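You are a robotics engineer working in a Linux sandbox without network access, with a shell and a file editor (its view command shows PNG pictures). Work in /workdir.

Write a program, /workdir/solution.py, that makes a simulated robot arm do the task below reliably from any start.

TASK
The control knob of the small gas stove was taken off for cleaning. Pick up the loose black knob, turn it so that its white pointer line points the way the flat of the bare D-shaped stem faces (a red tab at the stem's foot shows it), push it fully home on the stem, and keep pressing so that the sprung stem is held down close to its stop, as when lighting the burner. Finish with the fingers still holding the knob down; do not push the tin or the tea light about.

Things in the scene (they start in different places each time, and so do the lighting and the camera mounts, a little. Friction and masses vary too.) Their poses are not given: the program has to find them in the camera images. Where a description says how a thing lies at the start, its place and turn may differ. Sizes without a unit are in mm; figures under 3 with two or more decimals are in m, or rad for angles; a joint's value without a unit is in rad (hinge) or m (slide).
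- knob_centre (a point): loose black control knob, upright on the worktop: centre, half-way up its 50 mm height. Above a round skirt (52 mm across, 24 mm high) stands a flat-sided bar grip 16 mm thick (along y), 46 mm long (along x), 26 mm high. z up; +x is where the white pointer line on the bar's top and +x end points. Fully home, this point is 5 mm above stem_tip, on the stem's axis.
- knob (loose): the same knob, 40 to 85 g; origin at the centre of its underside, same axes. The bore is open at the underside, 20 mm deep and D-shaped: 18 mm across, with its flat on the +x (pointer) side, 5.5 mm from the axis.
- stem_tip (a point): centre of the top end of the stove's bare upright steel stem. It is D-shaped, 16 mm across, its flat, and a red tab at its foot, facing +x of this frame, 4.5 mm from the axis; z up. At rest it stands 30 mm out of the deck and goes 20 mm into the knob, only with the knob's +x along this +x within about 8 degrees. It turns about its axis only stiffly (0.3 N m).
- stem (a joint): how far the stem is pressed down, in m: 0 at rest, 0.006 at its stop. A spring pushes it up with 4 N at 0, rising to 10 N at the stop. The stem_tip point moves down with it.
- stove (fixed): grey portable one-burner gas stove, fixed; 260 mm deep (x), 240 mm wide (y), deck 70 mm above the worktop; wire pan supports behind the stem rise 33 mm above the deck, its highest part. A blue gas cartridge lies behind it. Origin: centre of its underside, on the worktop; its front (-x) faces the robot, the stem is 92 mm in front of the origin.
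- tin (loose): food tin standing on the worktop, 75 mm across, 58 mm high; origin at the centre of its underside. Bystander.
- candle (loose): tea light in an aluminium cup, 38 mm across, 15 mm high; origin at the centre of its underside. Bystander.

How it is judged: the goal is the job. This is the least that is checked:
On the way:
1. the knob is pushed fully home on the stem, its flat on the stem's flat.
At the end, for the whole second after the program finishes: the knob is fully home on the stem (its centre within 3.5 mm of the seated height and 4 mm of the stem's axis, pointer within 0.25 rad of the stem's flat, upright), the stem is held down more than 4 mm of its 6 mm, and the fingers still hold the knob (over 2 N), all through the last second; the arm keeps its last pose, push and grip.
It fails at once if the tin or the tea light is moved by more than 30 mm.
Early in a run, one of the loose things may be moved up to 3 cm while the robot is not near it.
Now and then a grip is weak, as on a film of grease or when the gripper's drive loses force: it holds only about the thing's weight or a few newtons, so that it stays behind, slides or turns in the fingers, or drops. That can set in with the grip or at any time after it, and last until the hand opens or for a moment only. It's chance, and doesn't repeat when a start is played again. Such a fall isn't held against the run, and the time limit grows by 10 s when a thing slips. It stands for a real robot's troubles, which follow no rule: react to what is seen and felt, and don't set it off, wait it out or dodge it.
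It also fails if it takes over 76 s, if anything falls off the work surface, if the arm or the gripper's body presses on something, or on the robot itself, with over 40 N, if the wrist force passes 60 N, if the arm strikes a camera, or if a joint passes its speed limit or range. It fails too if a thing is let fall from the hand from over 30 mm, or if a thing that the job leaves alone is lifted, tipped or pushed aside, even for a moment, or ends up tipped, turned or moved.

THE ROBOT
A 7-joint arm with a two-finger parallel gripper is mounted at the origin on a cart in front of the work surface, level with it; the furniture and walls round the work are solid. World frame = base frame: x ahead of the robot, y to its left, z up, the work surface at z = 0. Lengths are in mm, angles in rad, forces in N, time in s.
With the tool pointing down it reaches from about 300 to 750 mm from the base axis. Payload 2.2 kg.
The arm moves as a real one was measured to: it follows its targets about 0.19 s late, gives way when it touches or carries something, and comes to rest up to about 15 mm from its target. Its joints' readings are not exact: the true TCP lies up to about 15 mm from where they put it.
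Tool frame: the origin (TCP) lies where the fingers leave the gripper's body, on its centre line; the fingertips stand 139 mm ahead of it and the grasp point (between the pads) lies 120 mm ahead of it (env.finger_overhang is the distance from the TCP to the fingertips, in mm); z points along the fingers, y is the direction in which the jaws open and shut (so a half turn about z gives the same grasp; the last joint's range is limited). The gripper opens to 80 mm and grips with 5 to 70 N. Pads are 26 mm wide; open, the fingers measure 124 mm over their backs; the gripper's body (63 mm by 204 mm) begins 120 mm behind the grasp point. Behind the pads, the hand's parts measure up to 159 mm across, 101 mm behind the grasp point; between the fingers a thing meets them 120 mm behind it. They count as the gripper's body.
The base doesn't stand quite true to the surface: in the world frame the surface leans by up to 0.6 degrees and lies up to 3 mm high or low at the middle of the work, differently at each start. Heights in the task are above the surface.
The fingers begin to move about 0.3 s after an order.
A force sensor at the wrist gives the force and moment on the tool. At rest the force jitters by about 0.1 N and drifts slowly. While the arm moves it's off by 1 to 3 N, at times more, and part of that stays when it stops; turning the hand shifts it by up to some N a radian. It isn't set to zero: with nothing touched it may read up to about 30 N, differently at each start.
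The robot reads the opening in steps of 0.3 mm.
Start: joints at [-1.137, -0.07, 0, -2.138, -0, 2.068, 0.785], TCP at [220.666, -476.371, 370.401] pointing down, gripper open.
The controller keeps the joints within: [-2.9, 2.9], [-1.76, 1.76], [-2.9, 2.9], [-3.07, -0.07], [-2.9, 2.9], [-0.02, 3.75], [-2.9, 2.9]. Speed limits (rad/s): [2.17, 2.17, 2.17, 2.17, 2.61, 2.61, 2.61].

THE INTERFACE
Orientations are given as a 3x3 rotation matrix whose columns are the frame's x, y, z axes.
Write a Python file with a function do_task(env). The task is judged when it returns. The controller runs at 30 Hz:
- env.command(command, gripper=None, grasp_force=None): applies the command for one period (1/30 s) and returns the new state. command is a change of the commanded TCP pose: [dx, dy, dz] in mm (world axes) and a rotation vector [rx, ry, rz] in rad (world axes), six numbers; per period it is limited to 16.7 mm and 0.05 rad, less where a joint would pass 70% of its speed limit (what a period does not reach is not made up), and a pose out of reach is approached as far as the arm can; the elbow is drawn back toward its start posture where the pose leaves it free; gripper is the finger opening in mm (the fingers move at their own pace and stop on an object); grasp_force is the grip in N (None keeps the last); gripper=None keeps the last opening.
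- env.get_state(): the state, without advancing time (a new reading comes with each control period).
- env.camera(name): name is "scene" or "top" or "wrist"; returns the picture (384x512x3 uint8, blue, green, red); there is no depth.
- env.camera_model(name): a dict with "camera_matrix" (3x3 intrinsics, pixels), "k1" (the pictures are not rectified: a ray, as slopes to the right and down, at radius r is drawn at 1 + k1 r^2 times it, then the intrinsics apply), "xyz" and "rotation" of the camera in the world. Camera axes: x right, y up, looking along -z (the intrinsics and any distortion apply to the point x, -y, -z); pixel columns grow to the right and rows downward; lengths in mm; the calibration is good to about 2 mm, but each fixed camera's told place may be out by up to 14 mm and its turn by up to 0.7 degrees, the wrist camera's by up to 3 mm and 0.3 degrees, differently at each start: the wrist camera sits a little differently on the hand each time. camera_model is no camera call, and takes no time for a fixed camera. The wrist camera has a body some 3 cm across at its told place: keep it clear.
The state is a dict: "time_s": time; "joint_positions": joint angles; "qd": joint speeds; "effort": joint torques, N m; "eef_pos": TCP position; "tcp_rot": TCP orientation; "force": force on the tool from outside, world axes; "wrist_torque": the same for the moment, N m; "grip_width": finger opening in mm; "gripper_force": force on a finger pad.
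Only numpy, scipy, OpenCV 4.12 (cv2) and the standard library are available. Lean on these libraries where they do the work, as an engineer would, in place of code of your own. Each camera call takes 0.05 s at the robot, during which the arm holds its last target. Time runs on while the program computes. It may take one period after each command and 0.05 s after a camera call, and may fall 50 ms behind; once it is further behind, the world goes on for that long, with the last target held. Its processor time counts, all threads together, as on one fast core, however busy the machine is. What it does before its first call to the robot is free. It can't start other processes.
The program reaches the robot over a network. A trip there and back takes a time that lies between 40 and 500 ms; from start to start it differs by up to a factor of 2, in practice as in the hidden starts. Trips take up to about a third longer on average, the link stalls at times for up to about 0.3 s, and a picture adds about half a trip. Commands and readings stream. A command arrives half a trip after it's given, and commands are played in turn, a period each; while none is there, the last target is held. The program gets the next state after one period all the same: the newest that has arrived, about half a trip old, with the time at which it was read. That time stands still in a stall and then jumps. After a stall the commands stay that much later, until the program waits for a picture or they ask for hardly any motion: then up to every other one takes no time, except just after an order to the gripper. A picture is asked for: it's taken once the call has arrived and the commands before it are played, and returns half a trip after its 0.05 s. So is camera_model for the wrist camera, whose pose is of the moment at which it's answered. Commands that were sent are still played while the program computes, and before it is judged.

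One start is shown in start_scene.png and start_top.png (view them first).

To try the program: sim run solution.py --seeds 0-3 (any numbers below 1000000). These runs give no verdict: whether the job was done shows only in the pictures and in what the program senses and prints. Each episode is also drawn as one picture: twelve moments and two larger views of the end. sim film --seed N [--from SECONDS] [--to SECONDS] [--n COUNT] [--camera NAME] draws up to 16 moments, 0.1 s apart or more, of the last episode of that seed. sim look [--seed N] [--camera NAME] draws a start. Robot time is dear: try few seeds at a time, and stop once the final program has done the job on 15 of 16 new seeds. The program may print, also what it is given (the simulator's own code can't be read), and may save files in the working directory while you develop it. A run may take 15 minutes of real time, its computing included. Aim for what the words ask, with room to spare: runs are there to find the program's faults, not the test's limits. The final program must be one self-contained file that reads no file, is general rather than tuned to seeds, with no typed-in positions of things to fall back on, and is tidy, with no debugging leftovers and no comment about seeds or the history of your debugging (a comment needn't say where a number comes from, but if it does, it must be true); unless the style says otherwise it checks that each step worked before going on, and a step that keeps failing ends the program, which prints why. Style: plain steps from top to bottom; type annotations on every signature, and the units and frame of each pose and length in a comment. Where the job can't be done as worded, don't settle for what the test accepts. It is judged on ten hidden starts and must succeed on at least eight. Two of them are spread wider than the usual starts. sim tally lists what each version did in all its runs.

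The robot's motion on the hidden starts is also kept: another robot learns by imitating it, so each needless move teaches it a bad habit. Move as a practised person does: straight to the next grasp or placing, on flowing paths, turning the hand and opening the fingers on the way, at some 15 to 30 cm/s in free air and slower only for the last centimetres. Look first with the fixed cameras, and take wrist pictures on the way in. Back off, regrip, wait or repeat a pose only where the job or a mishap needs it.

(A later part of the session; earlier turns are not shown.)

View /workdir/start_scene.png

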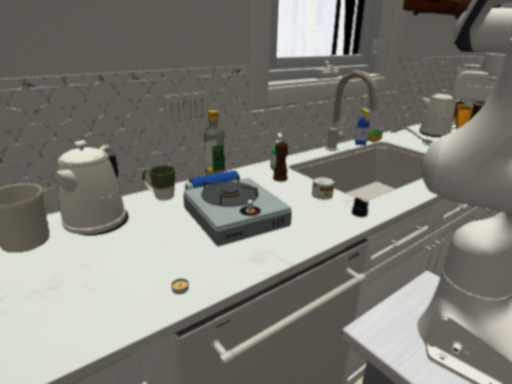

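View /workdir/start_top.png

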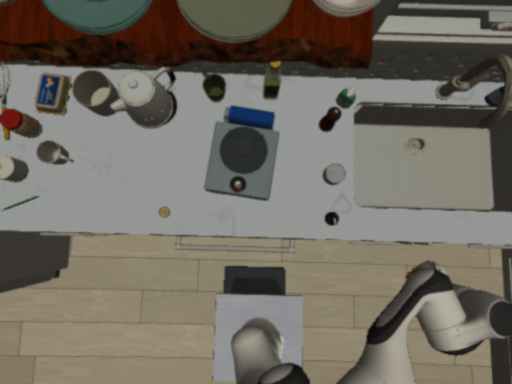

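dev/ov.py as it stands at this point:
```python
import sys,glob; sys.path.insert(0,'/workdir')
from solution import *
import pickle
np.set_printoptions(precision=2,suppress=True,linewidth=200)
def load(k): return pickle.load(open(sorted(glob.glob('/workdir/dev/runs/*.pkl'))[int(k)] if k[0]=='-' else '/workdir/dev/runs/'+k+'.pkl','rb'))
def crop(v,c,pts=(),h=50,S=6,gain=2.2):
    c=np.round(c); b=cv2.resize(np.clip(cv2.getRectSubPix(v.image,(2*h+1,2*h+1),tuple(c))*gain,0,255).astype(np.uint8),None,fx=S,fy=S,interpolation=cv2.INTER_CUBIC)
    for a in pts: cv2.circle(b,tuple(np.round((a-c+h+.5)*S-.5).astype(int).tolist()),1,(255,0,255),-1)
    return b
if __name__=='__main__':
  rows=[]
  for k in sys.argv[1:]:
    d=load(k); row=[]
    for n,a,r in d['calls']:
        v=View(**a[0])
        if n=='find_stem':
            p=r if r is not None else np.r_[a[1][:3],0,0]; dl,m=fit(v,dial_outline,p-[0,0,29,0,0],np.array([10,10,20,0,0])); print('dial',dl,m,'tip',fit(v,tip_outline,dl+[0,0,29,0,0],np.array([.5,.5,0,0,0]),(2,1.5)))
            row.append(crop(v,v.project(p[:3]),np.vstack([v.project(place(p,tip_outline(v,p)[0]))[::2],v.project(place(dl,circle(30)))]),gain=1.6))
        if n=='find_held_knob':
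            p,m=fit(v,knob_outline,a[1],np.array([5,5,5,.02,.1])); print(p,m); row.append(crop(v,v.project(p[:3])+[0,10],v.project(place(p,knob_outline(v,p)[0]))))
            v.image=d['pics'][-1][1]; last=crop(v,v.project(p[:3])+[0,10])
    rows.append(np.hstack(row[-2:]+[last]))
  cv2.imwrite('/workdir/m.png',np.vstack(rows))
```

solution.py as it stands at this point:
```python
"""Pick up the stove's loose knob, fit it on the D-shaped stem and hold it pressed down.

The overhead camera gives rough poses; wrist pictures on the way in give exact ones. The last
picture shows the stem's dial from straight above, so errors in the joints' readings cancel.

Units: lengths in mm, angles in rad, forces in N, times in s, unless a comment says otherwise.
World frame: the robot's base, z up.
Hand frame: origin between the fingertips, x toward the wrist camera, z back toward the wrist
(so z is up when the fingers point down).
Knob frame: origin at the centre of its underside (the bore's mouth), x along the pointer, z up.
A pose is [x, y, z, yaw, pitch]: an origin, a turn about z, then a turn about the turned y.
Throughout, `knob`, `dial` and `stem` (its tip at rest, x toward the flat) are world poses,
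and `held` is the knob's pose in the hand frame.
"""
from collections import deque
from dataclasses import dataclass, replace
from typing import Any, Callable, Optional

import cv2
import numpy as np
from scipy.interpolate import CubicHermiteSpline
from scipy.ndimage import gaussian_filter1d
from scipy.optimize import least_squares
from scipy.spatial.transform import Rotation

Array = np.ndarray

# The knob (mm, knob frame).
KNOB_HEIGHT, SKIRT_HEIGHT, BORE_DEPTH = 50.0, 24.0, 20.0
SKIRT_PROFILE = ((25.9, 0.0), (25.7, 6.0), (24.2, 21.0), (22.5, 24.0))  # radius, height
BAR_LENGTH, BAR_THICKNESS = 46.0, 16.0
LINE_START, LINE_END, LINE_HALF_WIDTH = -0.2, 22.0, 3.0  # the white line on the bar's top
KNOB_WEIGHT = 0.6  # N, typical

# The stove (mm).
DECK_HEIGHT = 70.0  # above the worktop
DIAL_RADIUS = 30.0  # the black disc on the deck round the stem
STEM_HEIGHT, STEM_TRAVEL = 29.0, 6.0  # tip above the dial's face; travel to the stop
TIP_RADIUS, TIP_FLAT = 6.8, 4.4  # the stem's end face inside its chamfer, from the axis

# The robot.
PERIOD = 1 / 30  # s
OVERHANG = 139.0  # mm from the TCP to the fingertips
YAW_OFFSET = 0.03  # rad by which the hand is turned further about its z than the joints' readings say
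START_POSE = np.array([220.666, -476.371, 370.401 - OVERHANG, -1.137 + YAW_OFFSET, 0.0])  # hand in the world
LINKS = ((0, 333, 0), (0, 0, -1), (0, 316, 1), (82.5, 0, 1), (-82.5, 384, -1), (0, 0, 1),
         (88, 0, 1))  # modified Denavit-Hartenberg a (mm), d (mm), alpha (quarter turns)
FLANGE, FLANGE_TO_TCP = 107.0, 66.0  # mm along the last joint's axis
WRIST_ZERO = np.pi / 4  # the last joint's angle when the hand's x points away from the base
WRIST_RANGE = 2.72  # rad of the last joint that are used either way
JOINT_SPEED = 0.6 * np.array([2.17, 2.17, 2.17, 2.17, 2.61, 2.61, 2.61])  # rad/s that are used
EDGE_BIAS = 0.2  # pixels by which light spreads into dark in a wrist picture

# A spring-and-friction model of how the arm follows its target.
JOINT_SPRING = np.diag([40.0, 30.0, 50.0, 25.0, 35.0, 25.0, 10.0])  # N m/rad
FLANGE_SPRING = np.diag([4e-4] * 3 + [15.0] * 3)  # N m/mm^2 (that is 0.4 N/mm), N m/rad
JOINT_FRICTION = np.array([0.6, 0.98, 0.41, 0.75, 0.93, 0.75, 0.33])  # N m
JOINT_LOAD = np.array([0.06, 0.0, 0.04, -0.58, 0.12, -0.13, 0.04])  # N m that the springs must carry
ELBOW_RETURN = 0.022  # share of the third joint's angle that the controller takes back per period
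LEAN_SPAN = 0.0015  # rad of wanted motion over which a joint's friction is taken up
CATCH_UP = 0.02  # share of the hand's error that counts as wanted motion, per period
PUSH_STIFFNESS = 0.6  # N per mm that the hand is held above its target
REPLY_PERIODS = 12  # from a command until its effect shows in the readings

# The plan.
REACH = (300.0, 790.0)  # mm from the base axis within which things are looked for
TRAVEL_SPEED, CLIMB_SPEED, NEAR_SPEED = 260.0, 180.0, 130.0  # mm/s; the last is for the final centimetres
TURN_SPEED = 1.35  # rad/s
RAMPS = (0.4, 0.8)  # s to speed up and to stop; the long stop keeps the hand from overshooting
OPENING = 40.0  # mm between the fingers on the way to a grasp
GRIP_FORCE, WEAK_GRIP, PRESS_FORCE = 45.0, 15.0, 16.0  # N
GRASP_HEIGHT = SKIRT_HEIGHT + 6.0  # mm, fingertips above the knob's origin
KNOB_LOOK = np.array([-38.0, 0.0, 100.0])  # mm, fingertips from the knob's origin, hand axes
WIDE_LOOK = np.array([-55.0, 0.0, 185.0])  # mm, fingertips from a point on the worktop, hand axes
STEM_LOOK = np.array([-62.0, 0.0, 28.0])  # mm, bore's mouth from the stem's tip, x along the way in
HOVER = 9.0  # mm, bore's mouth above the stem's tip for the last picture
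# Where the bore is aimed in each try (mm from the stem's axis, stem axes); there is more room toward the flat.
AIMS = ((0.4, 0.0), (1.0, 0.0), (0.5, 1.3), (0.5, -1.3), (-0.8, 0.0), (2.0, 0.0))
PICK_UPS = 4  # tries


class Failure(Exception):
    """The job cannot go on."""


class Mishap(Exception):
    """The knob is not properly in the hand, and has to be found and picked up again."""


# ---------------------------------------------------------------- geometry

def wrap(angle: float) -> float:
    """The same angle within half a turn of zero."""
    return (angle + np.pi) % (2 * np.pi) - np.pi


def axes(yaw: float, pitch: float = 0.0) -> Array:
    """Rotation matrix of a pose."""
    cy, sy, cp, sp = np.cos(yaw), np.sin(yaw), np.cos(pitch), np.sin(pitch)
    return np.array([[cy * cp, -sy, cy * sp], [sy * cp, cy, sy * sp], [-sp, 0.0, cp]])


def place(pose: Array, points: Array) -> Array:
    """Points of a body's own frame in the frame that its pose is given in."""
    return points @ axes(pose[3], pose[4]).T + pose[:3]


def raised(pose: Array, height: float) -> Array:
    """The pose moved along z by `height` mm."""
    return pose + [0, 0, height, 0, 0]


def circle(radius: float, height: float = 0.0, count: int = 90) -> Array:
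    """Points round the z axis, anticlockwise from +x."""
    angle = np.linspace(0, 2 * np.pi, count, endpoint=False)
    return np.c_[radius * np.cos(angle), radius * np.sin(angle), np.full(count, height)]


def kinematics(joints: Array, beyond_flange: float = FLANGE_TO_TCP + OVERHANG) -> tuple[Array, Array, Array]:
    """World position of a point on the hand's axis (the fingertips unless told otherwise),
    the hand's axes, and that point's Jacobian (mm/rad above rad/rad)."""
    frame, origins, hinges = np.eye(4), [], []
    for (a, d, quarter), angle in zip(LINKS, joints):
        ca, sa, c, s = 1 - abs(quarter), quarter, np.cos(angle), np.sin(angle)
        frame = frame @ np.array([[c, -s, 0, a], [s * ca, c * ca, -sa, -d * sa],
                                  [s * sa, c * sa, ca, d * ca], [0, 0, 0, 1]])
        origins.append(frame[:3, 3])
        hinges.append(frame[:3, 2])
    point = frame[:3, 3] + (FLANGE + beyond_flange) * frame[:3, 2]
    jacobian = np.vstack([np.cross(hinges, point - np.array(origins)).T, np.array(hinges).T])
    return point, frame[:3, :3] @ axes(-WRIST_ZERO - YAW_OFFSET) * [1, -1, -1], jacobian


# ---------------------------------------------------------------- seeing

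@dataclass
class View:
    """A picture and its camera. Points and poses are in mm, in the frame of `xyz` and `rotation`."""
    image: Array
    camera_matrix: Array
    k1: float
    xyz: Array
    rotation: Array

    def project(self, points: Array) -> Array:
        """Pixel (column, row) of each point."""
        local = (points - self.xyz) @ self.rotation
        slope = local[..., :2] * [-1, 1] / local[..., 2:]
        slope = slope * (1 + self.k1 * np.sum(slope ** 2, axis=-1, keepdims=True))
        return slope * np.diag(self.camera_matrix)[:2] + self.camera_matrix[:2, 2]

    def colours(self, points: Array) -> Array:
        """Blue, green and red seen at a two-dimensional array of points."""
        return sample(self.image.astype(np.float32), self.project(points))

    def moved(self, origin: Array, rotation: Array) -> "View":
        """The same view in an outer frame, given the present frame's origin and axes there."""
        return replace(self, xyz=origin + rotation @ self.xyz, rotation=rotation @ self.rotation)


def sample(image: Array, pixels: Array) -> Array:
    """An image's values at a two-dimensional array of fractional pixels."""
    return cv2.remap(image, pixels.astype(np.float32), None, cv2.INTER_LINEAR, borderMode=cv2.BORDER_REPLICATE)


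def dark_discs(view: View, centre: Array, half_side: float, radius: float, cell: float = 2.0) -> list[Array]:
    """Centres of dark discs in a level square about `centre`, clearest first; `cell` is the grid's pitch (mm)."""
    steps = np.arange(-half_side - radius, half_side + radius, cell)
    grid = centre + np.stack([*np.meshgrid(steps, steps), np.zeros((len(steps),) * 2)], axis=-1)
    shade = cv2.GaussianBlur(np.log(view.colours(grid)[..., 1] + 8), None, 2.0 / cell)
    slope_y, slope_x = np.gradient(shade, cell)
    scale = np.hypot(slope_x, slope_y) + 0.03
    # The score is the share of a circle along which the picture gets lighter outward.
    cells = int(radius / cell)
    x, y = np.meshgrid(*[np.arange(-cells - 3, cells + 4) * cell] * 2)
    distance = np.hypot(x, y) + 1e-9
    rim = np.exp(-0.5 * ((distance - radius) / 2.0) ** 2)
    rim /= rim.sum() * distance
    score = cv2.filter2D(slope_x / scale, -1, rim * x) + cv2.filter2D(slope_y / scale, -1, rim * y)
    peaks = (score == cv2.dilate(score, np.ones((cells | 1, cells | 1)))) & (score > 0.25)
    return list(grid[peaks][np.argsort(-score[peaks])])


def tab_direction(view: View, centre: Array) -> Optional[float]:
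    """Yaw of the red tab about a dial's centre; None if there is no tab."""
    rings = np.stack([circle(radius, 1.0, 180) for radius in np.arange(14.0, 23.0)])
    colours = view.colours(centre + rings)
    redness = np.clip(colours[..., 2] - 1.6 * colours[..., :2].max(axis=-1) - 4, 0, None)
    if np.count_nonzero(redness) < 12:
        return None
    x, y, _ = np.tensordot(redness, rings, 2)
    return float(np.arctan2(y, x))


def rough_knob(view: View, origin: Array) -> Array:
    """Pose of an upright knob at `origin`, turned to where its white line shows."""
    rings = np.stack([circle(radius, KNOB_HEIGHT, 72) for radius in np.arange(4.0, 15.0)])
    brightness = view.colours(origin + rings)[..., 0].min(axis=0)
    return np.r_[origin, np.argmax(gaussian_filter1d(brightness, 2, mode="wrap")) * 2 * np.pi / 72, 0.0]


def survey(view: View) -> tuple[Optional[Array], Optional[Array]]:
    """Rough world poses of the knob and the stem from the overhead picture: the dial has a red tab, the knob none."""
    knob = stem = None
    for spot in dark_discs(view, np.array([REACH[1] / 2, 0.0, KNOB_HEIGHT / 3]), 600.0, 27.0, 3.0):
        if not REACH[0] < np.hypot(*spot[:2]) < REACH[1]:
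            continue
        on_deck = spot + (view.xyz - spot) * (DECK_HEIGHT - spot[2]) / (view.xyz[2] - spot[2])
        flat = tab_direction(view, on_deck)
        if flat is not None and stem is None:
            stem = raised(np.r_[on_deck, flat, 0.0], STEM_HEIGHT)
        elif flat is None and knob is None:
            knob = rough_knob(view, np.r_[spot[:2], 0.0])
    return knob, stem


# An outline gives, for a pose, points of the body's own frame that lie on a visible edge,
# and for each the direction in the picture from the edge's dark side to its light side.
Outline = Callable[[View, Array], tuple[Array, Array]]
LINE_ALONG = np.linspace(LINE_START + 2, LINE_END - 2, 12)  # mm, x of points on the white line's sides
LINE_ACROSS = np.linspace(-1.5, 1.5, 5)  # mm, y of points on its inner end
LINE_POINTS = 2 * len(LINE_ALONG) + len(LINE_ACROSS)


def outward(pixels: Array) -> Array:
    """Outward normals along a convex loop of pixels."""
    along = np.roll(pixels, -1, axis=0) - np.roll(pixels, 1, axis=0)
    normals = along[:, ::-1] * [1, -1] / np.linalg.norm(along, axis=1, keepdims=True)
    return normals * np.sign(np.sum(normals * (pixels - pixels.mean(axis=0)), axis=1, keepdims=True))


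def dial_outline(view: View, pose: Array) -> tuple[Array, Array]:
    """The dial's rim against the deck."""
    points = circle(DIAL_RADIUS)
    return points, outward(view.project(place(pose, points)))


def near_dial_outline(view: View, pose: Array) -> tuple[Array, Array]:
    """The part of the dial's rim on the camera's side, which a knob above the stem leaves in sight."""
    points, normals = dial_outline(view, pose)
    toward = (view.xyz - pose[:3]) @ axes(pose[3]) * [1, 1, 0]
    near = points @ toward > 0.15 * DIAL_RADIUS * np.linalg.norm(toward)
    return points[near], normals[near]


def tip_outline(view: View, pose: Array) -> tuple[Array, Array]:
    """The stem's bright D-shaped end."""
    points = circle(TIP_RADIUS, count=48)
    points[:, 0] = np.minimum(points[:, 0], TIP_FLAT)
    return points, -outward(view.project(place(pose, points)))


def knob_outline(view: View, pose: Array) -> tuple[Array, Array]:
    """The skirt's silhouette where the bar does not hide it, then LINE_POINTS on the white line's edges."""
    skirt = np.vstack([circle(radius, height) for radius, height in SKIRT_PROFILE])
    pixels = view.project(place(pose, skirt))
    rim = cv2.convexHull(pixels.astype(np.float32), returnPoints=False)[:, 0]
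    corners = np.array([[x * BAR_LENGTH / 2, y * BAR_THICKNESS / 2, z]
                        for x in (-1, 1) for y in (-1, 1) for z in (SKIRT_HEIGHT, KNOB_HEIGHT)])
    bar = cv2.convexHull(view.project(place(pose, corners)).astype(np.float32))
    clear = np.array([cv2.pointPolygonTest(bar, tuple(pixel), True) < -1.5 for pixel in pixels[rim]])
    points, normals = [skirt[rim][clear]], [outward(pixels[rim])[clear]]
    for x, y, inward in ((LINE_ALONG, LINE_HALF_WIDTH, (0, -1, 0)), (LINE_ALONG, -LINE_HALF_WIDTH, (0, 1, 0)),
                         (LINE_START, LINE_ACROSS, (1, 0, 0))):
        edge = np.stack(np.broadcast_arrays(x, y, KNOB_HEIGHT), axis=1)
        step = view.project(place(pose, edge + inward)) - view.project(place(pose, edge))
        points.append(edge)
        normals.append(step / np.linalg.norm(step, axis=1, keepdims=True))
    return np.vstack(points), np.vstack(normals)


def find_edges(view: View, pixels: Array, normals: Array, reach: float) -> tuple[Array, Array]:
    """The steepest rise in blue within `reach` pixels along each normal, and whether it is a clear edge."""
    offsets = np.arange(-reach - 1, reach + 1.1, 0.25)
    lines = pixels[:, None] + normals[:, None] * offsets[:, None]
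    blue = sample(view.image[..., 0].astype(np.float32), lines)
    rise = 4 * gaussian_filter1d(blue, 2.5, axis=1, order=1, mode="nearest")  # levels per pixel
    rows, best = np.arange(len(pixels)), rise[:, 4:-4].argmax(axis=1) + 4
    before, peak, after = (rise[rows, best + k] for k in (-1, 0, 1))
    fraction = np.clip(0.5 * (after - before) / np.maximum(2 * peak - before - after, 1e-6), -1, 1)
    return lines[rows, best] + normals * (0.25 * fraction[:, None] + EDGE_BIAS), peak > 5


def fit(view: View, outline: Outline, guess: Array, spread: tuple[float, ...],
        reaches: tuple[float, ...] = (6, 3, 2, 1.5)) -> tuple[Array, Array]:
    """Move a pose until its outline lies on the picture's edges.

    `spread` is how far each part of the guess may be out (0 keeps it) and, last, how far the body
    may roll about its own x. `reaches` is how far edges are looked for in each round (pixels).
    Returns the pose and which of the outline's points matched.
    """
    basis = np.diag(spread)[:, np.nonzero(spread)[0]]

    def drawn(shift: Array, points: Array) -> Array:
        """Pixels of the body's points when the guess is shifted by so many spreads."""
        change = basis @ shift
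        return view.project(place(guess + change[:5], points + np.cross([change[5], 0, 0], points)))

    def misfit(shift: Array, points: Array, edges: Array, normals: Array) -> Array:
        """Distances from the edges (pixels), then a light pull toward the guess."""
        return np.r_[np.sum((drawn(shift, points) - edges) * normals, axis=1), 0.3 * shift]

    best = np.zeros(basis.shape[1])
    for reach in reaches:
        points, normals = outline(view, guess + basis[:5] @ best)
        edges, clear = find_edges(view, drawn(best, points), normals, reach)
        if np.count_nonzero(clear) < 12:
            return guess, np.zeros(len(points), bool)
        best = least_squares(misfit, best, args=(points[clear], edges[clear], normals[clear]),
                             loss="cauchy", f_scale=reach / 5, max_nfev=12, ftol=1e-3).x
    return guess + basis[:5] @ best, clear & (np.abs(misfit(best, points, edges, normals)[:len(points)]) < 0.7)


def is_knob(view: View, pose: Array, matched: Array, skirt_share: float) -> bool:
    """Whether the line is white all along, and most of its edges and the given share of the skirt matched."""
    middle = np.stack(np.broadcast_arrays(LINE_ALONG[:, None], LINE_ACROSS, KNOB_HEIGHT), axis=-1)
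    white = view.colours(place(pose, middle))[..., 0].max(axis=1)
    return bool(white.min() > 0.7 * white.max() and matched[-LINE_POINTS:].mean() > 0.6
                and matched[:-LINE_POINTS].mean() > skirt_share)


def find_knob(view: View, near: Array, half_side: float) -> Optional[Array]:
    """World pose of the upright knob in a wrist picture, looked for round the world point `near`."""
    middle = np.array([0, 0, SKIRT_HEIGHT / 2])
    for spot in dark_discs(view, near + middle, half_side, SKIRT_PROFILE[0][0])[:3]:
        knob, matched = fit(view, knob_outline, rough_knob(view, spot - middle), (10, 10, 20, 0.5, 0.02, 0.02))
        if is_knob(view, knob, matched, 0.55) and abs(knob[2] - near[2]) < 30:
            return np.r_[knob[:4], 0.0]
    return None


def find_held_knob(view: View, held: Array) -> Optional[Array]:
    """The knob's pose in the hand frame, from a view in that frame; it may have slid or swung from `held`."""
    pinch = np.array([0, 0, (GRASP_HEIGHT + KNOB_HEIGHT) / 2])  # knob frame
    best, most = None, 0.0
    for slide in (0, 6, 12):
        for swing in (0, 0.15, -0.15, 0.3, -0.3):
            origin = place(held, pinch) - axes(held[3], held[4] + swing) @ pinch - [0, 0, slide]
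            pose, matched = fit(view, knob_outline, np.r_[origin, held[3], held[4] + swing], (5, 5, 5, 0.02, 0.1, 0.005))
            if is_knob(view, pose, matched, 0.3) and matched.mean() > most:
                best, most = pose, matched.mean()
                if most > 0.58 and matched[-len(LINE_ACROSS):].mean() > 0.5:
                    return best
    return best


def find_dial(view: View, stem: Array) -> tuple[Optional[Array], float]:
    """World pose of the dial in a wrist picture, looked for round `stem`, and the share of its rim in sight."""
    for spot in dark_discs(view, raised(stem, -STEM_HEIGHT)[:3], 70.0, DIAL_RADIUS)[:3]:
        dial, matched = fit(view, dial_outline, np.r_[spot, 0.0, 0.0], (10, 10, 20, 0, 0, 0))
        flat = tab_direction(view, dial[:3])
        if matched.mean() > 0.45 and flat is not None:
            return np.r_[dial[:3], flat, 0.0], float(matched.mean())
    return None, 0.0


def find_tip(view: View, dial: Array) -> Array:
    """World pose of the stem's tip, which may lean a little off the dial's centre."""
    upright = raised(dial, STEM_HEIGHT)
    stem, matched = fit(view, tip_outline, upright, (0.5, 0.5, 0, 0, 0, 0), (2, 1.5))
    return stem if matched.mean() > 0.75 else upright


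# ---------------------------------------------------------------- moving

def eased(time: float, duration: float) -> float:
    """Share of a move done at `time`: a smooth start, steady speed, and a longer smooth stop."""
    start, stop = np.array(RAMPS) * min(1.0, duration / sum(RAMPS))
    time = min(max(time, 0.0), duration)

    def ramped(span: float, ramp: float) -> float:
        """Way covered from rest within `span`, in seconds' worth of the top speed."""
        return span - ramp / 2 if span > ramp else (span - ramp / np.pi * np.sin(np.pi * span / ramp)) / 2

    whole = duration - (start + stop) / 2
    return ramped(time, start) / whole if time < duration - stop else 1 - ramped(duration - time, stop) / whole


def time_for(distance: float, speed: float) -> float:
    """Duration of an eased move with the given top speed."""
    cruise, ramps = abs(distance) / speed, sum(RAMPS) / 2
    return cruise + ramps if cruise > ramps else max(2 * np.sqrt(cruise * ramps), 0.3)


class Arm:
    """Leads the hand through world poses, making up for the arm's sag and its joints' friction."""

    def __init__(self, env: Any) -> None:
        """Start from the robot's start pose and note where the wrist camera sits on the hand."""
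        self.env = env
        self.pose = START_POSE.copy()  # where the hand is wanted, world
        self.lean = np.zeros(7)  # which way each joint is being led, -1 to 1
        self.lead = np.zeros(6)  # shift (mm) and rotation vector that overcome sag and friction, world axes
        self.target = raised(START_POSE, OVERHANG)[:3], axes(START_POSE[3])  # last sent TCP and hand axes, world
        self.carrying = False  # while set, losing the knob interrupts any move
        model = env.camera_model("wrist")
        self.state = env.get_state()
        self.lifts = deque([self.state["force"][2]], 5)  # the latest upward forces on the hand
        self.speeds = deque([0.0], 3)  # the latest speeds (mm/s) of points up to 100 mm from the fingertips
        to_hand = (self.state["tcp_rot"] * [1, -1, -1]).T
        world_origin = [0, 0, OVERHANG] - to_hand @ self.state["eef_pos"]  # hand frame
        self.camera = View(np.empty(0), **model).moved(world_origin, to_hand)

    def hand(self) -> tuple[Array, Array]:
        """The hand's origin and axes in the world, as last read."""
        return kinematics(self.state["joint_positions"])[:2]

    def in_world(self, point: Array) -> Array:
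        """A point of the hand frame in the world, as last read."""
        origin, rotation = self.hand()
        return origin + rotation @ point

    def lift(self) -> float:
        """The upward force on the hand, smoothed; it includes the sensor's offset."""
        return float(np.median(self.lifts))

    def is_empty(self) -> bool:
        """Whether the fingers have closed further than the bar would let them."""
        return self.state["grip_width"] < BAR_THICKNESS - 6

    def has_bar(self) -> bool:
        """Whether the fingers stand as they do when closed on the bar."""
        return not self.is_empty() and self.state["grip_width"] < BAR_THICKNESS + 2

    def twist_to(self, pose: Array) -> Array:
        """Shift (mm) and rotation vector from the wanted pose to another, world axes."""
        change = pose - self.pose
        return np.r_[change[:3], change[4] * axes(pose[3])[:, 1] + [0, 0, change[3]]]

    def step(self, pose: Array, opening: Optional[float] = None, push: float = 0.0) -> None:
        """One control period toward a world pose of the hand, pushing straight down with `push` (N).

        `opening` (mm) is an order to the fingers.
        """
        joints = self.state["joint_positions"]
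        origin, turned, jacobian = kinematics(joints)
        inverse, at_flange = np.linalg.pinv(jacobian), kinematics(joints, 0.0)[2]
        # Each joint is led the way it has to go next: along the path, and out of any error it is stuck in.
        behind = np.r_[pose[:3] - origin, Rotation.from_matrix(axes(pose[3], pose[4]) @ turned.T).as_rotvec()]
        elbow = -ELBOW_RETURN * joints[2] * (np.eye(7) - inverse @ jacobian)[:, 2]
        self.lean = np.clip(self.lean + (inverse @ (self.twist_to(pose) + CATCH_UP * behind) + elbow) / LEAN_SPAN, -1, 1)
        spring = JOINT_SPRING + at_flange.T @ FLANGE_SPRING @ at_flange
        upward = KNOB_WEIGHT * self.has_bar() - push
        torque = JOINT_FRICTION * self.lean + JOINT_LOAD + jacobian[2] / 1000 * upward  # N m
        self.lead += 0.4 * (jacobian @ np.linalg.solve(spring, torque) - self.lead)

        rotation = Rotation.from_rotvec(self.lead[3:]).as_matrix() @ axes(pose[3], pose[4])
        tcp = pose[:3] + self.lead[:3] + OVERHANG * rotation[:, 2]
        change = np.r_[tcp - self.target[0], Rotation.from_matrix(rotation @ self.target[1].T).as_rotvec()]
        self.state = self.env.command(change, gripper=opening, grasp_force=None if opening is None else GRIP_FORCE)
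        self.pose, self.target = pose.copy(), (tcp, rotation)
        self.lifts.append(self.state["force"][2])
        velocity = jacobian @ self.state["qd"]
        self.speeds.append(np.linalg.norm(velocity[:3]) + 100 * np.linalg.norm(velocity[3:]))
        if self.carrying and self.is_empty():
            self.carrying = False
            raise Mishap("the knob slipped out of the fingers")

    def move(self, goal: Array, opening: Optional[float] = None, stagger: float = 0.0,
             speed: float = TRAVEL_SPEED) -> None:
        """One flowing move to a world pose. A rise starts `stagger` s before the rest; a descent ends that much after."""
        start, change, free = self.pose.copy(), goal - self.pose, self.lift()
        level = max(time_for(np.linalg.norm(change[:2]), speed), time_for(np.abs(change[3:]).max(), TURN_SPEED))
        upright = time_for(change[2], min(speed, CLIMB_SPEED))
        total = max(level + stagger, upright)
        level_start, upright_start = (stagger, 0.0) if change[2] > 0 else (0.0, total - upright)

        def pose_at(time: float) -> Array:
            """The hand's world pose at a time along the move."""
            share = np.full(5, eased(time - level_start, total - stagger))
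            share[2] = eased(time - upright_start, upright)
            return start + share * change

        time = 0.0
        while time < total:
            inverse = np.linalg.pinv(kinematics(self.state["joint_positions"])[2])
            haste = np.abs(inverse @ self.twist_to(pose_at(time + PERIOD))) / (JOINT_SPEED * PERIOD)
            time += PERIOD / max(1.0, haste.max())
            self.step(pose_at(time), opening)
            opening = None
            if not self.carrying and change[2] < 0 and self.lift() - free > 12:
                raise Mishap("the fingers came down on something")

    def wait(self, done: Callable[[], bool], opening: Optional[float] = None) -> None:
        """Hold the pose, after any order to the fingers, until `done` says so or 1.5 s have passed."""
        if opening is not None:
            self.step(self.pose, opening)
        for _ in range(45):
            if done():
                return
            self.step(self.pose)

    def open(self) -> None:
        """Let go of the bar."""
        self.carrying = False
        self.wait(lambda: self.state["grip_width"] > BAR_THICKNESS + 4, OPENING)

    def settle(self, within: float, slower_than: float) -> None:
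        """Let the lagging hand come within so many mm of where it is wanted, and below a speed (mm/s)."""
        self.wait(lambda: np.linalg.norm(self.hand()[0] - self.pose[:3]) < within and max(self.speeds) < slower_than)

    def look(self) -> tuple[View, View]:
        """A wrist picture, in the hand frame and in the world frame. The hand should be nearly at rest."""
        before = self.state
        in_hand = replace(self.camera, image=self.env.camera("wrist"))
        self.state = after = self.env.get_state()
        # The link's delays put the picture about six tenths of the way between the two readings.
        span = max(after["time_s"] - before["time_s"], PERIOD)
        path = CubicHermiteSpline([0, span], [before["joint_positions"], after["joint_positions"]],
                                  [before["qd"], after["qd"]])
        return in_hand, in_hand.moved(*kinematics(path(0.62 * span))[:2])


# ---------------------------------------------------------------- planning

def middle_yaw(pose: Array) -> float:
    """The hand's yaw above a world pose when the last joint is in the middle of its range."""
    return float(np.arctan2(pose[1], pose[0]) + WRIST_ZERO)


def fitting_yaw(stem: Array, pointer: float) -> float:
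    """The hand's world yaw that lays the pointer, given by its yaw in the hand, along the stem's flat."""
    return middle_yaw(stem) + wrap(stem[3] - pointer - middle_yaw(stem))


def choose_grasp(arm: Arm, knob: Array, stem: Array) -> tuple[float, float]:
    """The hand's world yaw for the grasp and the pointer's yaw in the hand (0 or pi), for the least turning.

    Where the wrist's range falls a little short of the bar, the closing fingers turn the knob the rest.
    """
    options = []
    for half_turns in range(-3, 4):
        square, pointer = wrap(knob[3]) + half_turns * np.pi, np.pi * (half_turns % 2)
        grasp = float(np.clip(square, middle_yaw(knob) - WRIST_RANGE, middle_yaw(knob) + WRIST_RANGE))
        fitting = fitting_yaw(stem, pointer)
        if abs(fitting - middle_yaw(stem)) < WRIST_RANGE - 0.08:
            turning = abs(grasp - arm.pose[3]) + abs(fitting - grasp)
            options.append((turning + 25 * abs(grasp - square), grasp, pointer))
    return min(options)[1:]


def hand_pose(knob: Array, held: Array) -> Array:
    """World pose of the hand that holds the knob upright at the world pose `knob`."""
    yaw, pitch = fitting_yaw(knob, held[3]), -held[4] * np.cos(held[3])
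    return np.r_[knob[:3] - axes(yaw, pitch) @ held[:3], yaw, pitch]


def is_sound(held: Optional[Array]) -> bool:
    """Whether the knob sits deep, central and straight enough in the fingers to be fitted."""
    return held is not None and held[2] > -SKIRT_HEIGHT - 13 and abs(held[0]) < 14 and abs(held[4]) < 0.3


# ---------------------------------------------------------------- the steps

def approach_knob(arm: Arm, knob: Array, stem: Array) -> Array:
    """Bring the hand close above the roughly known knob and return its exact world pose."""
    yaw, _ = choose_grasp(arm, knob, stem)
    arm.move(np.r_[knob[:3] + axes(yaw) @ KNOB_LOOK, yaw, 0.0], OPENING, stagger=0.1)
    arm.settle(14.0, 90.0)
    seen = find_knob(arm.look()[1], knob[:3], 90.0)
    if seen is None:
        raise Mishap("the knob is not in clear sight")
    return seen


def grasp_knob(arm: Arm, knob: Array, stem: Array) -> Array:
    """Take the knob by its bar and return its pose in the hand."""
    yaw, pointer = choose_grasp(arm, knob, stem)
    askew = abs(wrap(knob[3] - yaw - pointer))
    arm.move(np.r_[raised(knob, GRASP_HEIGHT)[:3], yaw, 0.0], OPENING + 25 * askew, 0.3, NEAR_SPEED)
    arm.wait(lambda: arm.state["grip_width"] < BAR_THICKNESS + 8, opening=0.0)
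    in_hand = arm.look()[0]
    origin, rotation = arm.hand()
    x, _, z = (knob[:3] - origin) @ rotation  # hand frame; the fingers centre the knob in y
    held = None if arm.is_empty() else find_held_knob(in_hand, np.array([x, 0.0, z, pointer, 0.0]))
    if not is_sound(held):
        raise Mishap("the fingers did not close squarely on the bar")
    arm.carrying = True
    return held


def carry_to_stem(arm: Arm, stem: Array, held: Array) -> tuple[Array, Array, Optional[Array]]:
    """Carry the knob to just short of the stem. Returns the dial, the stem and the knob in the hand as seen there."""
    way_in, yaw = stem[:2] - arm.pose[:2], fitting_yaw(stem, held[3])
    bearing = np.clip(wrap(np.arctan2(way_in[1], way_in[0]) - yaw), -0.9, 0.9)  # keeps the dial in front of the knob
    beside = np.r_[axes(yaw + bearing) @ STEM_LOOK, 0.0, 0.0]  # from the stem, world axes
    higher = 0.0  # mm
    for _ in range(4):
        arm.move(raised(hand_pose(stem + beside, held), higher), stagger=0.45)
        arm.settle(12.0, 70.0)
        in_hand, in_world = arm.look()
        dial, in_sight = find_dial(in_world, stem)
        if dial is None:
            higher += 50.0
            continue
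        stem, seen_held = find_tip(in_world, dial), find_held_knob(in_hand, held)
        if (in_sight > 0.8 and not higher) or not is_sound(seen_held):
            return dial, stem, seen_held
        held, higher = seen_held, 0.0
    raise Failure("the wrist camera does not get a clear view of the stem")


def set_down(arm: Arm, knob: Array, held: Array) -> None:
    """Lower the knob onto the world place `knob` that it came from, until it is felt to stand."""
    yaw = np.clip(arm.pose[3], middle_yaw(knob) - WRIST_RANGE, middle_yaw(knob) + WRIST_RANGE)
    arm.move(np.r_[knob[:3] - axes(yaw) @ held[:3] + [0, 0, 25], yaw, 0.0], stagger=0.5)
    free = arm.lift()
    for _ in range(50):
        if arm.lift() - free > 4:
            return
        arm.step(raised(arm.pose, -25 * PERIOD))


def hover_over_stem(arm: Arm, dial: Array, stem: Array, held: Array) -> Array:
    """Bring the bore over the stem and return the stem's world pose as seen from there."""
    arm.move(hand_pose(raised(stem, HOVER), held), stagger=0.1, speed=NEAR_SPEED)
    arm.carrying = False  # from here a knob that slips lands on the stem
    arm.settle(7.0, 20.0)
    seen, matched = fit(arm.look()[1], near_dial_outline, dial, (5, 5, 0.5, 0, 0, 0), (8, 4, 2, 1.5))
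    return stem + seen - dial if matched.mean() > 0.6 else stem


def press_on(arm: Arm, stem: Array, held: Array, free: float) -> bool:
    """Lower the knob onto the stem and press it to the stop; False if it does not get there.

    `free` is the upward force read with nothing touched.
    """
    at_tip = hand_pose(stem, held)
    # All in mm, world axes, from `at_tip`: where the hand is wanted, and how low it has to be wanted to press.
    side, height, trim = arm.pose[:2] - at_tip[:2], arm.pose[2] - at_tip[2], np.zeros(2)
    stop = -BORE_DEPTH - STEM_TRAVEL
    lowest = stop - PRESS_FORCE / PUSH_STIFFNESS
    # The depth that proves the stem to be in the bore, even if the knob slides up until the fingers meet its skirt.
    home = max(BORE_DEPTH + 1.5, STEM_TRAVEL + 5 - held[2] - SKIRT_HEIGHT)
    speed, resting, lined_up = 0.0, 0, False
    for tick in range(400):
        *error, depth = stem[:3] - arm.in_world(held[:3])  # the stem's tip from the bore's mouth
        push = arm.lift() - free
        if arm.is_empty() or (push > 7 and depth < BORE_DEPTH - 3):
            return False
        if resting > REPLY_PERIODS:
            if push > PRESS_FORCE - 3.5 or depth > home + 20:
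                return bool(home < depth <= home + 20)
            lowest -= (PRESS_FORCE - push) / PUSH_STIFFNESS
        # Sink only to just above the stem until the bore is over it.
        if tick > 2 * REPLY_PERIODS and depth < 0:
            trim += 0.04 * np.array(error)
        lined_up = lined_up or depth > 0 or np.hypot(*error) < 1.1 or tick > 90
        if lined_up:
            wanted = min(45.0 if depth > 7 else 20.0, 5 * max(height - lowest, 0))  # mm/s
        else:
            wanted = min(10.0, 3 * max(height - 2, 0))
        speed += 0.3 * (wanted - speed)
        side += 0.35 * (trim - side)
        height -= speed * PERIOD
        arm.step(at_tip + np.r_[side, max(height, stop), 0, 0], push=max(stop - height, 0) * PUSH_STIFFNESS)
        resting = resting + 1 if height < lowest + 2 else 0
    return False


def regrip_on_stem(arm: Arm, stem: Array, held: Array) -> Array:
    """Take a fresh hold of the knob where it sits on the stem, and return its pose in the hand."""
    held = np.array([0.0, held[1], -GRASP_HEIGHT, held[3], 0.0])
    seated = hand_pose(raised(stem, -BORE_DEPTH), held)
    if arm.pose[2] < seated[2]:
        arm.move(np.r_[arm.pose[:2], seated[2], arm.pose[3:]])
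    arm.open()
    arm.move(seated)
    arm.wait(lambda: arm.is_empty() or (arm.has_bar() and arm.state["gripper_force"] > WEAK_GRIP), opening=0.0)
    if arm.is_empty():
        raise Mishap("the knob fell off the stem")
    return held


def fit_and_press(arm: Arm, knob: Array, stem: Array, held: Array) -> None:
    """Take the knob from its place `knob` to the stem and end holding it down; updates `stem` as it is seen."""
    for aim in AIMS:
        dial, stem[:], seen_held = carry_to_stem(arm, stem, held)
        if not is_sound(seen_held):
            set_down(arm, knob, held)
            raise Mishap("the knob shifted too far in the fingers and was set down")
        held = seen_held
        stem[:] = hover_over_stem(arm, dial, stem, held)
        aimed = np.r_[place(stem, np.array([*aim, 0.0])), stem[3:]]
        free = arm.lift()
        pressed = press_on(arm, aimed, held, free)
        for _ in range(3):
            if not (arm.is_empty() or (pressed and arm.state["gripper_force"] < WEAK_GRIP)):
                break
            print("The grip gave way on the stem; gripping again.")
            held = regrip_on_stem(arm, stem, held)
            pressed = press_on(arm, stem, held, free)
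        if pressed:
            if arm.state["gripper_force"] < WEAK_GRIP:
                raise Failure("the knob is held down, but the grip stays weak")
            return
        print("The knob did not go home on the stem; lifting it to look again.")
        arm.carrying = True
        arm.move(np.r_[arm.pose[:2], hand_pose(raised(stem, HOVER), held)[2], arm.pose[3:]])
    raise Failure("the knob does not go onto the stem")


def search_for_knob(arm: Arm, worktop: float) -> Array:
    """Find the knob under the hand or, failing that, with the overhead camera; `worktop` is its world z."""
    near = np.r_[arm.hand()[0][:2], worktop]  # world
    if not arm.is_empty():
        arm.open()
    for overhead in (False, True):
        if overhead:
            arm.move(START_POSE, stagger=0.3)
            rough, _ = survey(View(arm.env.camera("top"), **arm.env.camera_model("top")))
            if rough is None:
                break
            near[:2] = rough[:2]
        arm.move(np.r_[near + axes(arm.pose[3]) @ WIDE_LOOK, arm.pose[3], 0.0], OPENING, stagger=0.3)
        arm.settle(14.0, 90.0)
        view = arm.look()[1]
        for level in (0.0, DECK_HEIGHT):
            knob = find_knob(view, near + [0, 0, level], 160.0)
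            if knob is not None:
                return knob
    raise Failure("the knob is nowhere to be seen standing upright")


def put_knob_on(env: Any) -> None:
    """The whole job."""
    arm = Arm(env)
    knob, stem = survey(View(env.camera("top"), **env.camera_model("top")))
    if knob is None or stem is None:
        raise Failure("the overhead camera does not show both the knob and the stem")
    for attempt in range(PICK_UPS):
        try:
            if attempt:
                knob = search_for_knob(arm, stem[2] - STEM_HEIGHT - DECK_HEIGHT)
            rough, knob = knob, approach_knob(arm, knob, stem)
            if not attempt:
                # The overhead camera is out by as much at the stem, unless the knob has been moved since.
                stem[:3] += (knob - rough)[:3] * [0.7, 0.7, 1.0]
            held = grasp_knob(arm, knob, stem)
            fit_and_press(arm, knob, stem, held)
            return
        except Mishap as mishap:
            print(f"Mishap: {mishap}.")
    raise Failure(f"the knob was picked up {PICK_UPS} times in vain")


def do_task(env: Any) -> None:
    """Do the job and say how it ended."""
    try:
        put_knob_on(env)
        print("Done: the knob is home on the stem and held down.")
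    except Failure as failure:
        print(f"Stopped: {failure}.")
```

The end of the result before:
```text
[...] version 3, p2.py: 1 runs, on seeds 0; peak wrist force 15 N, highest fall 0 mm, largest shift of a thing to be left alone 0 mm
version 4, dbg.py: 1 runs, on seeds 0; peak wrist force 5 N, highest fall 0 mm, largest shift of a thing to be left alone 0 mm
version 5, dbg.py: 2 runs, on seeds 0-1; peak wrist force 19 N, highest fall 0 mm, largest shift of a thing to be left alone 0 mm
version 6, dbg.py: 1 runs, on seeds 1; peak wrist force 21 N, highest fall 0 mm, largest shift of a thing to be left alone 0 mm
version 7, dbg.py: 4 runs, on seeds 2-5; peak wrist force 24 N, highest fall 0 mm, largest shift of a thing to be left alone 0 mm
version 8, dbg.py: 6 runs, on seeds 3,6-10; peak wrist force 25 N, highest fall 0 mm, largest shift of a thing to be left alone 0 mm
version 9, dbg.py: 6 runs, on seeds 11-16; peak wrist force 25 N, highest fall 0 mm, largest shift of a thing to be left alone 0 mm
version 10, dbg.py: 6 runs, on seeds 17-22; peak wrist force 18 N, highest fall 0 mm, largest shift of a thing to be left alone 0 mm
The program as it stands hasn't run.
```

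```bash
cd /workdir/dev && cat t_ins.py; cat t_hov.py; cat lg.py; ls -t runs | head -14; cat ctl5.py
```

```text
from ov import *
d=load(sys.argv[1]); t0,t1=float(sys.argv[2]),float(sys.argv[3]); stem=np.array(eval(sys.argv[4])); held=np.array(eval(sys.argv[5])); R=axes(stem[3]); f0=None
for c,g,s in d['log'][::3]:
    if t0<=s['time_s']<=t1:
        o,T,_=kinematics(s['joint_positions']); f0=s if f0 is None else f0
        print('%.2f'%s['time_s'],(o+T@held-stem[:3])@R,np.degrees(Rotation.from_matrix(R.T@T@axes(np.pi)).as_euler('ZYX')),(s['force']-f0['force'])@R,(s['wrist_torque']-f0['wrist_torque'])@R)
for p in d['pics']: print(p[0],p[2]['time_s'],p[3]['time_s'],kinematics(p[2]['joint_positions'])[0],kinematics(p[3]['joint_positions'])[0],[np.linalg.norm(kinematics(s['joint_positions'])[2][:3]@s['qd']).round() for s in p[2:4]])
from ov import *
out=[]
for k in sys.argv[1:]:
  d=load(k); W=[p for p in d['pics'] if p[0]=='wrist']
  for j,(n,a,r) in enumerate(d['calls']):
    if n!='find_tip': continue
    v=View(**a[0]); dial=a[1]; hc=d['calls'][j+1]; vh=View(**hc[1][0]); held=hc[2]
    i=[np.array_equal(p[1],v.image) for p in W].index(True); p=W[i+1]; vv=replace(vh,image=p[1]); w=vv.moved(*kinematics(p[3]['joint_positions'])[:2])
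    s,m=fit(w,near_dial_outline,dial,(5,5,.5,0,0,0),(8,4,2,1.5)); print(k,'dial',dial,'tip-dial',(r-dial)[:2],'hover',s,m.mean(),fit(w,near_dial_outline,s,(5,5,5,0,0,0))[0])
    out.append(np.hstack([crop(v,v.project(r[:3]),np.vstack([v.project(place(r,tip_outline(v,r)[0]))[::2],v.project(place(dial,circle(30))),v.project(place(dial,np.c_[np.arange(10,30),np.zeros(20),np.ones(20)]))]),gain=1.6,S=5),crop(vh,vh.project(held[:3])+[0,10],vh.project(place(held,knob_outline(vh,held)[0])),S=5),crop(w,w.project(s[:3])+[0,10],w.project(place(s,near_dial_outline(w,s)[0])),S=5)]))
cv2.imwrite('../m.png',np.vstack(out))
import sys,glob; sys.path.insert(0,'/workdir/dev')
from c import *
f=sorted(glob.glob('/workdir/dev/runs/*.pkl'))[int(sys.argv[1])] if sys.argv[1][0]=='-' else '/workdir/dev/runs/'+sys.argv[1]+'.pkl'
d=pickle.load(open(f,'rb')); t0,t1,st=float(sys.argv[2]),float(sys.argv[3]),int(sys.argv[4]); np.set_printoptions(precision=1)
p=np.array([220.666,-476.371,370.401]); f0=None
for i,(c,g,s) in enumerate(d['log']):
    p=p+c[:3]
    if t0<=s['time_s']<=t1 and (i%st==0 or g is not None):
        if f0 is None: f0=s['force']
        print('%.2f'%s['time_s'],p-[0,0,139],s['eef_pos']+139*s['tcp_rot'][:,2],s['force']-f0,'w%.1f f%.1f'%(s['grip_width'],s['gripper_force']),g if g is not None else '')
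9215105709.pkl
9215104656.pkl
9215094978.pkl
9215093183.pkl
9215093110.pkl
9215092549.pkl
9214946163.pkl
9214946014.pkl
9214940038.pkl
9214939897.pkl
9214934649.pkl
9214932458.pkl
9214596169.pkl
9214586584.pkl
import sys; sys.path.insert(0,'/workdir')
from plant import Plant,np
import solution as S
from solution import *
from ctl2 import Env
from multiprocessing import Pool
F=np.array([.64,1.07,.44,.8,1,.8,.36])
class Done(Exception): pass
def run(a):
    seed,p=a
    for k,v in p.items(): setattr(S,k,v)
    r=np.random.default_rng(seed); half=r.integers(2,4)
    P=Env(f=F*r.uniform(.93,1.07,7),bias=np.array([.06,0,.04,-.58,.12,-.13,.04])+r.normal(0,1,7)*[.04,.06,.04,.05,.04,.02,.02],delay=half+r.integers(2,5),half=half);P.half=half
    A=Arm(P); A.has_bar=lambda:False; stem=np.array([r.uniform(480,600),r.uniform(-80,170),108,np.pi+r.uniform(-.7,.7),0]); held=np.array([r.uniform(-3,2),r.uniform(-2,2),-27,np.pi*(r.random()<.75),0])
    if abs(fitting_yaw(stem,held[3])-middle_yaw(stem))>2.6: held[3]=np.pi
    def look():
        a=A.hand()[0]; A.look(); return np.linalg.norm(A.hand()[0]-a)
    k=np.array([r.uniform(420,640),r.choice([-280,-200,330]),38,r.uniform(-1,2.5),0]); A.move(k-[30,0,-70,0,0],stagger=.1); A.settle(14,90); m0=look(); A.move(k,None,.3,S.NEAR_SPEED); zs=[]
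    for i in range(25): A.step(k); zs.append(A.hand()[0]-k[:3])
    P.bias=P.bias+np.array([0,-.35,0,.28,0,.05,0])*r.uniform(.65,1.35); A.has_bar=lambda:True
    w=stem[:2]-k[:2]; yaw=fitting_yaw(stem,held[3]); b=np.clip(wrap(np.arctan2(w[1],w[0])-yaw),-.9,.9)
    A.move(hand_pose(stem+np.r_[axes(yaw+b)@STEM_LOOK+np.r_[r.normal(0,6,2),0],0,0],held),stagger=.45); A.settle(12,70); m1=look(); t1=P.t
    A.move(hand_pose(raised(stem,9),held),stagger=.1,speed=S.NEAR_SPEED); A.settle(7,20); m2=look(); t2=P.t; e0=stem[:3]-A.in_world(held[:3])+[0,0,9]
    stem[:2]+=r.normal(0,.9,2); out=[]; st=A.step
    def step(*a,**k):
        st(*a,**k); e=stem[:3]-A.in_world(held[:3])
        if e[2]>0: out.append(e[:2])
        if e[2]>3: raise Done
    A.step=step
    try: press_on(A,stem,held,0)
    except Done: pass
    return np.r_[np.linalg.norm(out,axis=1).max(),t1,t2-t1,P.t-t2,m0,m1,m2,e0,np.min(zs,0)[2]]
if __name__=='__main__':
  np.set_printoptions(precision=1,suppress=True)
  with Pool(4) as pool:
    for p in eval(sys.argv[1]):
        o=np.array(pool.map(run,[(s,p) for s in range(32)])); print(p,'\n   rms %.2f p90 %.2f max %.2f'%(np.sqrt((o[:,0]**2).mean()),np.percentile(o[:,0],90),o[:,0].max()),'t',o[:,1:4].mean(0),'moved',o[:,4:7].mean(0),o[:,4:7].max(0),'e0',o[:,7:].mean(0),o[:,7:].std(0),flush=True)
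```

```bash
cd /workdir/dev && cat > t_dw.py <<'E'
from ov import *
np.set_printoptions(precision=1,suppress=True,linewidth=220)
for k in sys.argv[1:]:
  d=load(k); W=[p for p in d['pics'] if p[0]=='wrist']
  js=[j for j,c in enumerate(d['calls']) if c[0]=='find_tip']; j=js[-1]; n,a,r=d['calls'][j]
  v=View(**a[0]); dial=a[1]; hc=d['calls'][j+1]; vh=View(**hc[1][0]); held=hc[2]
  i=[np.array_equal(p[1],v.image) for p in W].index(True); p=W[i+1]; vv=replace(vh,image=p[1]); w=vv.moved(*kinematics(p[3]['joint_positions'])[:2])
  s,m=fit(w,near_dial_outline,dial,(5,5,.5,0,0,0),(8,4,2,1.5)); stem=r+s-dial; R=axes(stem[3]); aim=place(stem,np.array([.4,0,0]))
  print(k,'shift',(s-dial)[:3]@R,'pointer',held[3].round(1))
  row=[]
  for c,g,st in d['log'][p[4]:p[4]+100:6]:
    o,T,_=kinematics(st['joint_positions']); e=(o+T@held[:3]-aim)@R
    if e[2]>-6: row.append(str(e))
  print('   ',' '.join(row))
E
python3 t_dw.py $(ls -t runs | head -12 | sed s/.pkl//)
```

```text
9215105709 shift [ 0.5  0.1 -0.3] pointer 3.1
    [-1.5  2.4  7.5] [-1.4  2.4  7.5] [-1.4  2.3  7.5] [-1.4  2.3  7.4] [-1.   2.4  6.1] [-0.6  2.5  4.6] [-0.5  2.5  3.1] [-0.6  2.4  2.5] [-0.4  2.   2.3] [-0.2  1.2  2.3] [-0.   0.5  2.3] [0.1 0.  2.2] [ 0.1 -0.3  0.5] [ 0.2 -0.4 -3.1]
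9215104656 shift [-0.1 -0.4  0. ] pointer 3.2
    [-0.4  1.9  6.8] [-0.4  1.8  6.8] [-0.5  1.8  6.8] [-0.6  1.1  6.7] [-0.4  0.7  5.2] [-0.3  0.7  3. ] [-0.4  0.7  0.1] [-0.1  0.6 -3.7]
9215094978 shift [ 0.6  0.7 -0.3] pointer 0.0
    [ 0.  -0.4  7.3] [ 0.  -0.4  7.3] [-0.  -0.4  7.1] [ 0.2 -0.4  4.5] [ 0.3 -0.3  0.4] [ 0.1 -0.2 -3.3]
9215093183 shift [ 0.3  0.3 -0.1] pointer -0.0
    [0.5 0.4 9. ] [0.5 0.5 9. ] [0.5 0.4 8.7] [0.6 0.3 5.3] [0.3 0.3 1.1] [ 0.1  0.3 -3.3]
9215093110 shift [ 0.1 -1.1 -0.2] pointer 3.1
    [-1.6  1.9  7.8] [-1.5  1.9  7.7] [-1.4  1.7  7.7] [-1.2  1.   7.4] [-0.9  1.2  5.5] [-0.7  1.5  3.2] [-0.6  1.5  2. ] [-0.5  1.2  1.7] [0.  0.6 1.6] [0.4 0.2 1.5] [ 0.4 -0.1  0.7] [ 0.4 -0.1 -2.1]
9215092549 shift [-0.3 -1.5  0.1] pointer 3.1
    [-0.6  2.4  7.4] [-0.6  2.2  7.4] [-0.7  1.7  7.4] [-0.8  0.9  7. ] [-0.6  0.9  5.3] [-0.6  1.1  3.2] [-0.7  1.2  0.3] [-0.5  1.  -3.7]
9214946163 shift [ 0.3 -1.3 -0.2] pointer 3.1
    [-2.   2.6  7.9] [-2.   2.7  7.9] [-2.   2.7  7.9] [-1.4  0.8  7.8] [-0.6  0.5  6. ] [-0.2  0.7  4. ] [-0.1  0.7  2.4] [ 0.   0.5 -0.9] [ 0.1  0.4 -4.7]
9214946014 shift [ 0.  -1.3  0.1] pointer 3.1
    [-2.1  2.4  7.6] [-2.1  2.   7.6] [-2.   1.5  7.6] [-1.4  0.9  6.4] [-0.7  1.1  4.7] [-0.5  1.2  3.2] [-0.3  1.   2.2] [-0.1  0.6  1.8] [0.  0.2 1.7] [ 0.  -0.   0.6] [ 0.1 -0.2 -3. ]
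9214940038 shift [ 0.8 -1.2 -0.2] pointer -0.0
    [-0.9  0.4  8.3] [-1.   0.5  8.3] [-0.6  0.4  7.8] [0.2 0.1 5.6] [0.4 0.  2.1] [ 0.   0.1 -2.4]
9214939897 shift [ 1.7 -2.8 -0.3] pointer 0.0
    [-1.1  1.7  6.7] [-1.2  1.8  6.7] [-1.2  1.7  6.7] [-0.2  0.4  6.6] [0.3 0.3 5.6] [0.5 0.4 3.8] [0.7 0.4 2.3] [ 1.  -0.1  1.2] [ 1.3 -0.4 -1.7] [ 0.9 -0.6 -4.9]
9214934649 shift [ 0.8  0.2 -0.1] pointer -0.0
    [-2.7  1.4  8.6] [-2.6  1.4  8.6] [-2.4  1.4  8.4] [-1.3  1.6  7.2] [-0.6  1.7  5.8] [-0.3  1.7  4.4] [-0.1  1.4  2.9] [0.2 0.9 1.9] [0.5 0.4 1.7] [0.7 0.1 1.4] [ 0.8 -0.2 -0.4] [ 0.4 -0.5 -3.9]
9214932458 shift [-1.8 -1.2  0.1] pointer 3.1
    [0.8 2.6 7.8] [-0.   2.3  8.1] [0.  1.7 7.7] [0.4 1.  6.5] [0.8 1.  4.6] [0.9 1.1 2.8] [1.  0.9 1.7] [1.  0.5 1.4] [0.9 0.1 1.1] [ 1.   0.  -1.3] [ 1.1 -0.1 -5.4]
```

```bash
cd /workdir && cp solution.py dev/sol_v10.py && python3 - <<'E'
s=open('solution.py').read()
s=s.replace('''(0 or pi), for the least turning.
''','''(0 or pi), for the quickest way.
''')
s=s.replace('''    options = []
    for half_turns in range(-3, 4):''','''    ways = np.linalg.norm([knob[:2] - arm.pose[:2], stem[:2] - knob[:2]], axis=1)  # mm to the knob, and on to the stem
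    options = []
    for half_turns in range(-3, 4):''')
s=s.replace('''            turning = abs(grasp - arm.pose[3]) + abs(fitting - grasp)
            options.append((turning + 25 * abs(grasp - square), grasp, pointer))''','''            times = np.hypot(ways / TRAVEL_SPEED, np.diff([arm.pose[3], grasp, fitting]) / TURN_SPEED)
            options.append((times.sum() + 18 * abs(grasp - square), grasp, pointer))''')
s=s.replace('''    # All in mm, world axes, from `at_tip`: where the hand is wanted, and how low it has to be wanted to press.
    side, height, trim = arm.pose[:2] - at_tip[:2], arm.pose[2] - at_tip[2], np.zeros(2)
    stop = -BORE_DEPTH - STEM_TRAVEL
    lowest = stop - PRESS_FORCE / PUSH_STIFFNESS
''','''    # All in mm, world axes, from `at_tip`: where the hand is wanted, how far aside it has to be wanted to make up
    # for stopping short, where the stem is at its stop, and how much lower still stands for the full push.
    side, height = arm.pose[:2] - at_tip[:2], arm.pose[2] - at_tip[2]
    trim = 0.6 * (place(arm.pose, held[:3]) - arm.in_world(held[:3]))[:2]
    stop = -BORE_DEPTH - STEM_TRAVEL
    lowest = stop - PRESS_FORCE / PUSH_STIFFNESS
''')
open('solution.py','w').write(s)
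E
cat dev/t_top.py; cd dev; python3 ctl5.py "[{}]"; git -C /workdir status 2>/dev/null | head -3
```

```text
import sys; sys.path.insert(0,'/workdir')
from solution import *
import pickle,glob,time
np.set_printoptions(precision=2,suppress=True)
m=pickle.load(open('/workdir/dev/p0_397587.pkl','rb'))[0]['top'][1]
out=[]
for i in range(48):
    im=cv2.imread(f'/workdir/dev/tops/{i}.png'); v=View(im,**m); t=time.time(); k,s=survey(v); t=time.time()-t
    row=[]
    for p,h in ((k,50),(s,-29)):
        if p is None: row.append(np.zeros((150,150,3),np.uint8)); print(i,'none'); continue
        c=v.project(p[:3]+[0,0,h]); e=v.project(place(p,np.array([45.,0,h])))-c
        b=cv2.resize(np.clip(cv2.getRectSubPix(im,(30,30),tuple(c))*1.6,0,255).astype(np.uint8),None,fx=5,fy=5,interpolation=cv2.INTER_CUBIC)
        cv2.circle(b,(75,75),1,(0,255,0),-1); cv2.line(b,tuple((75+e*3.5).astype(int).tolist()),tuple((75+e*5).astype(int).tolist()),(0,255,0)); row.append(b)
    out.append(np.hstack(row))
print(t)
cv2.imwrite('/workdir/m.png',np.vstack([np.hstack(out[i:i+6]) for i in range(0,48,6)]))
{} 
   rms 0.58 p90 0.82 max 1.19 t [8.8 2.  1.3] moved [3.8 1.9 0.5] [7.2 5.1 1.2] e0 [ 0.1  0.2  1.3 -1.7] [0.5 0.4 0.5 0.3]
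```

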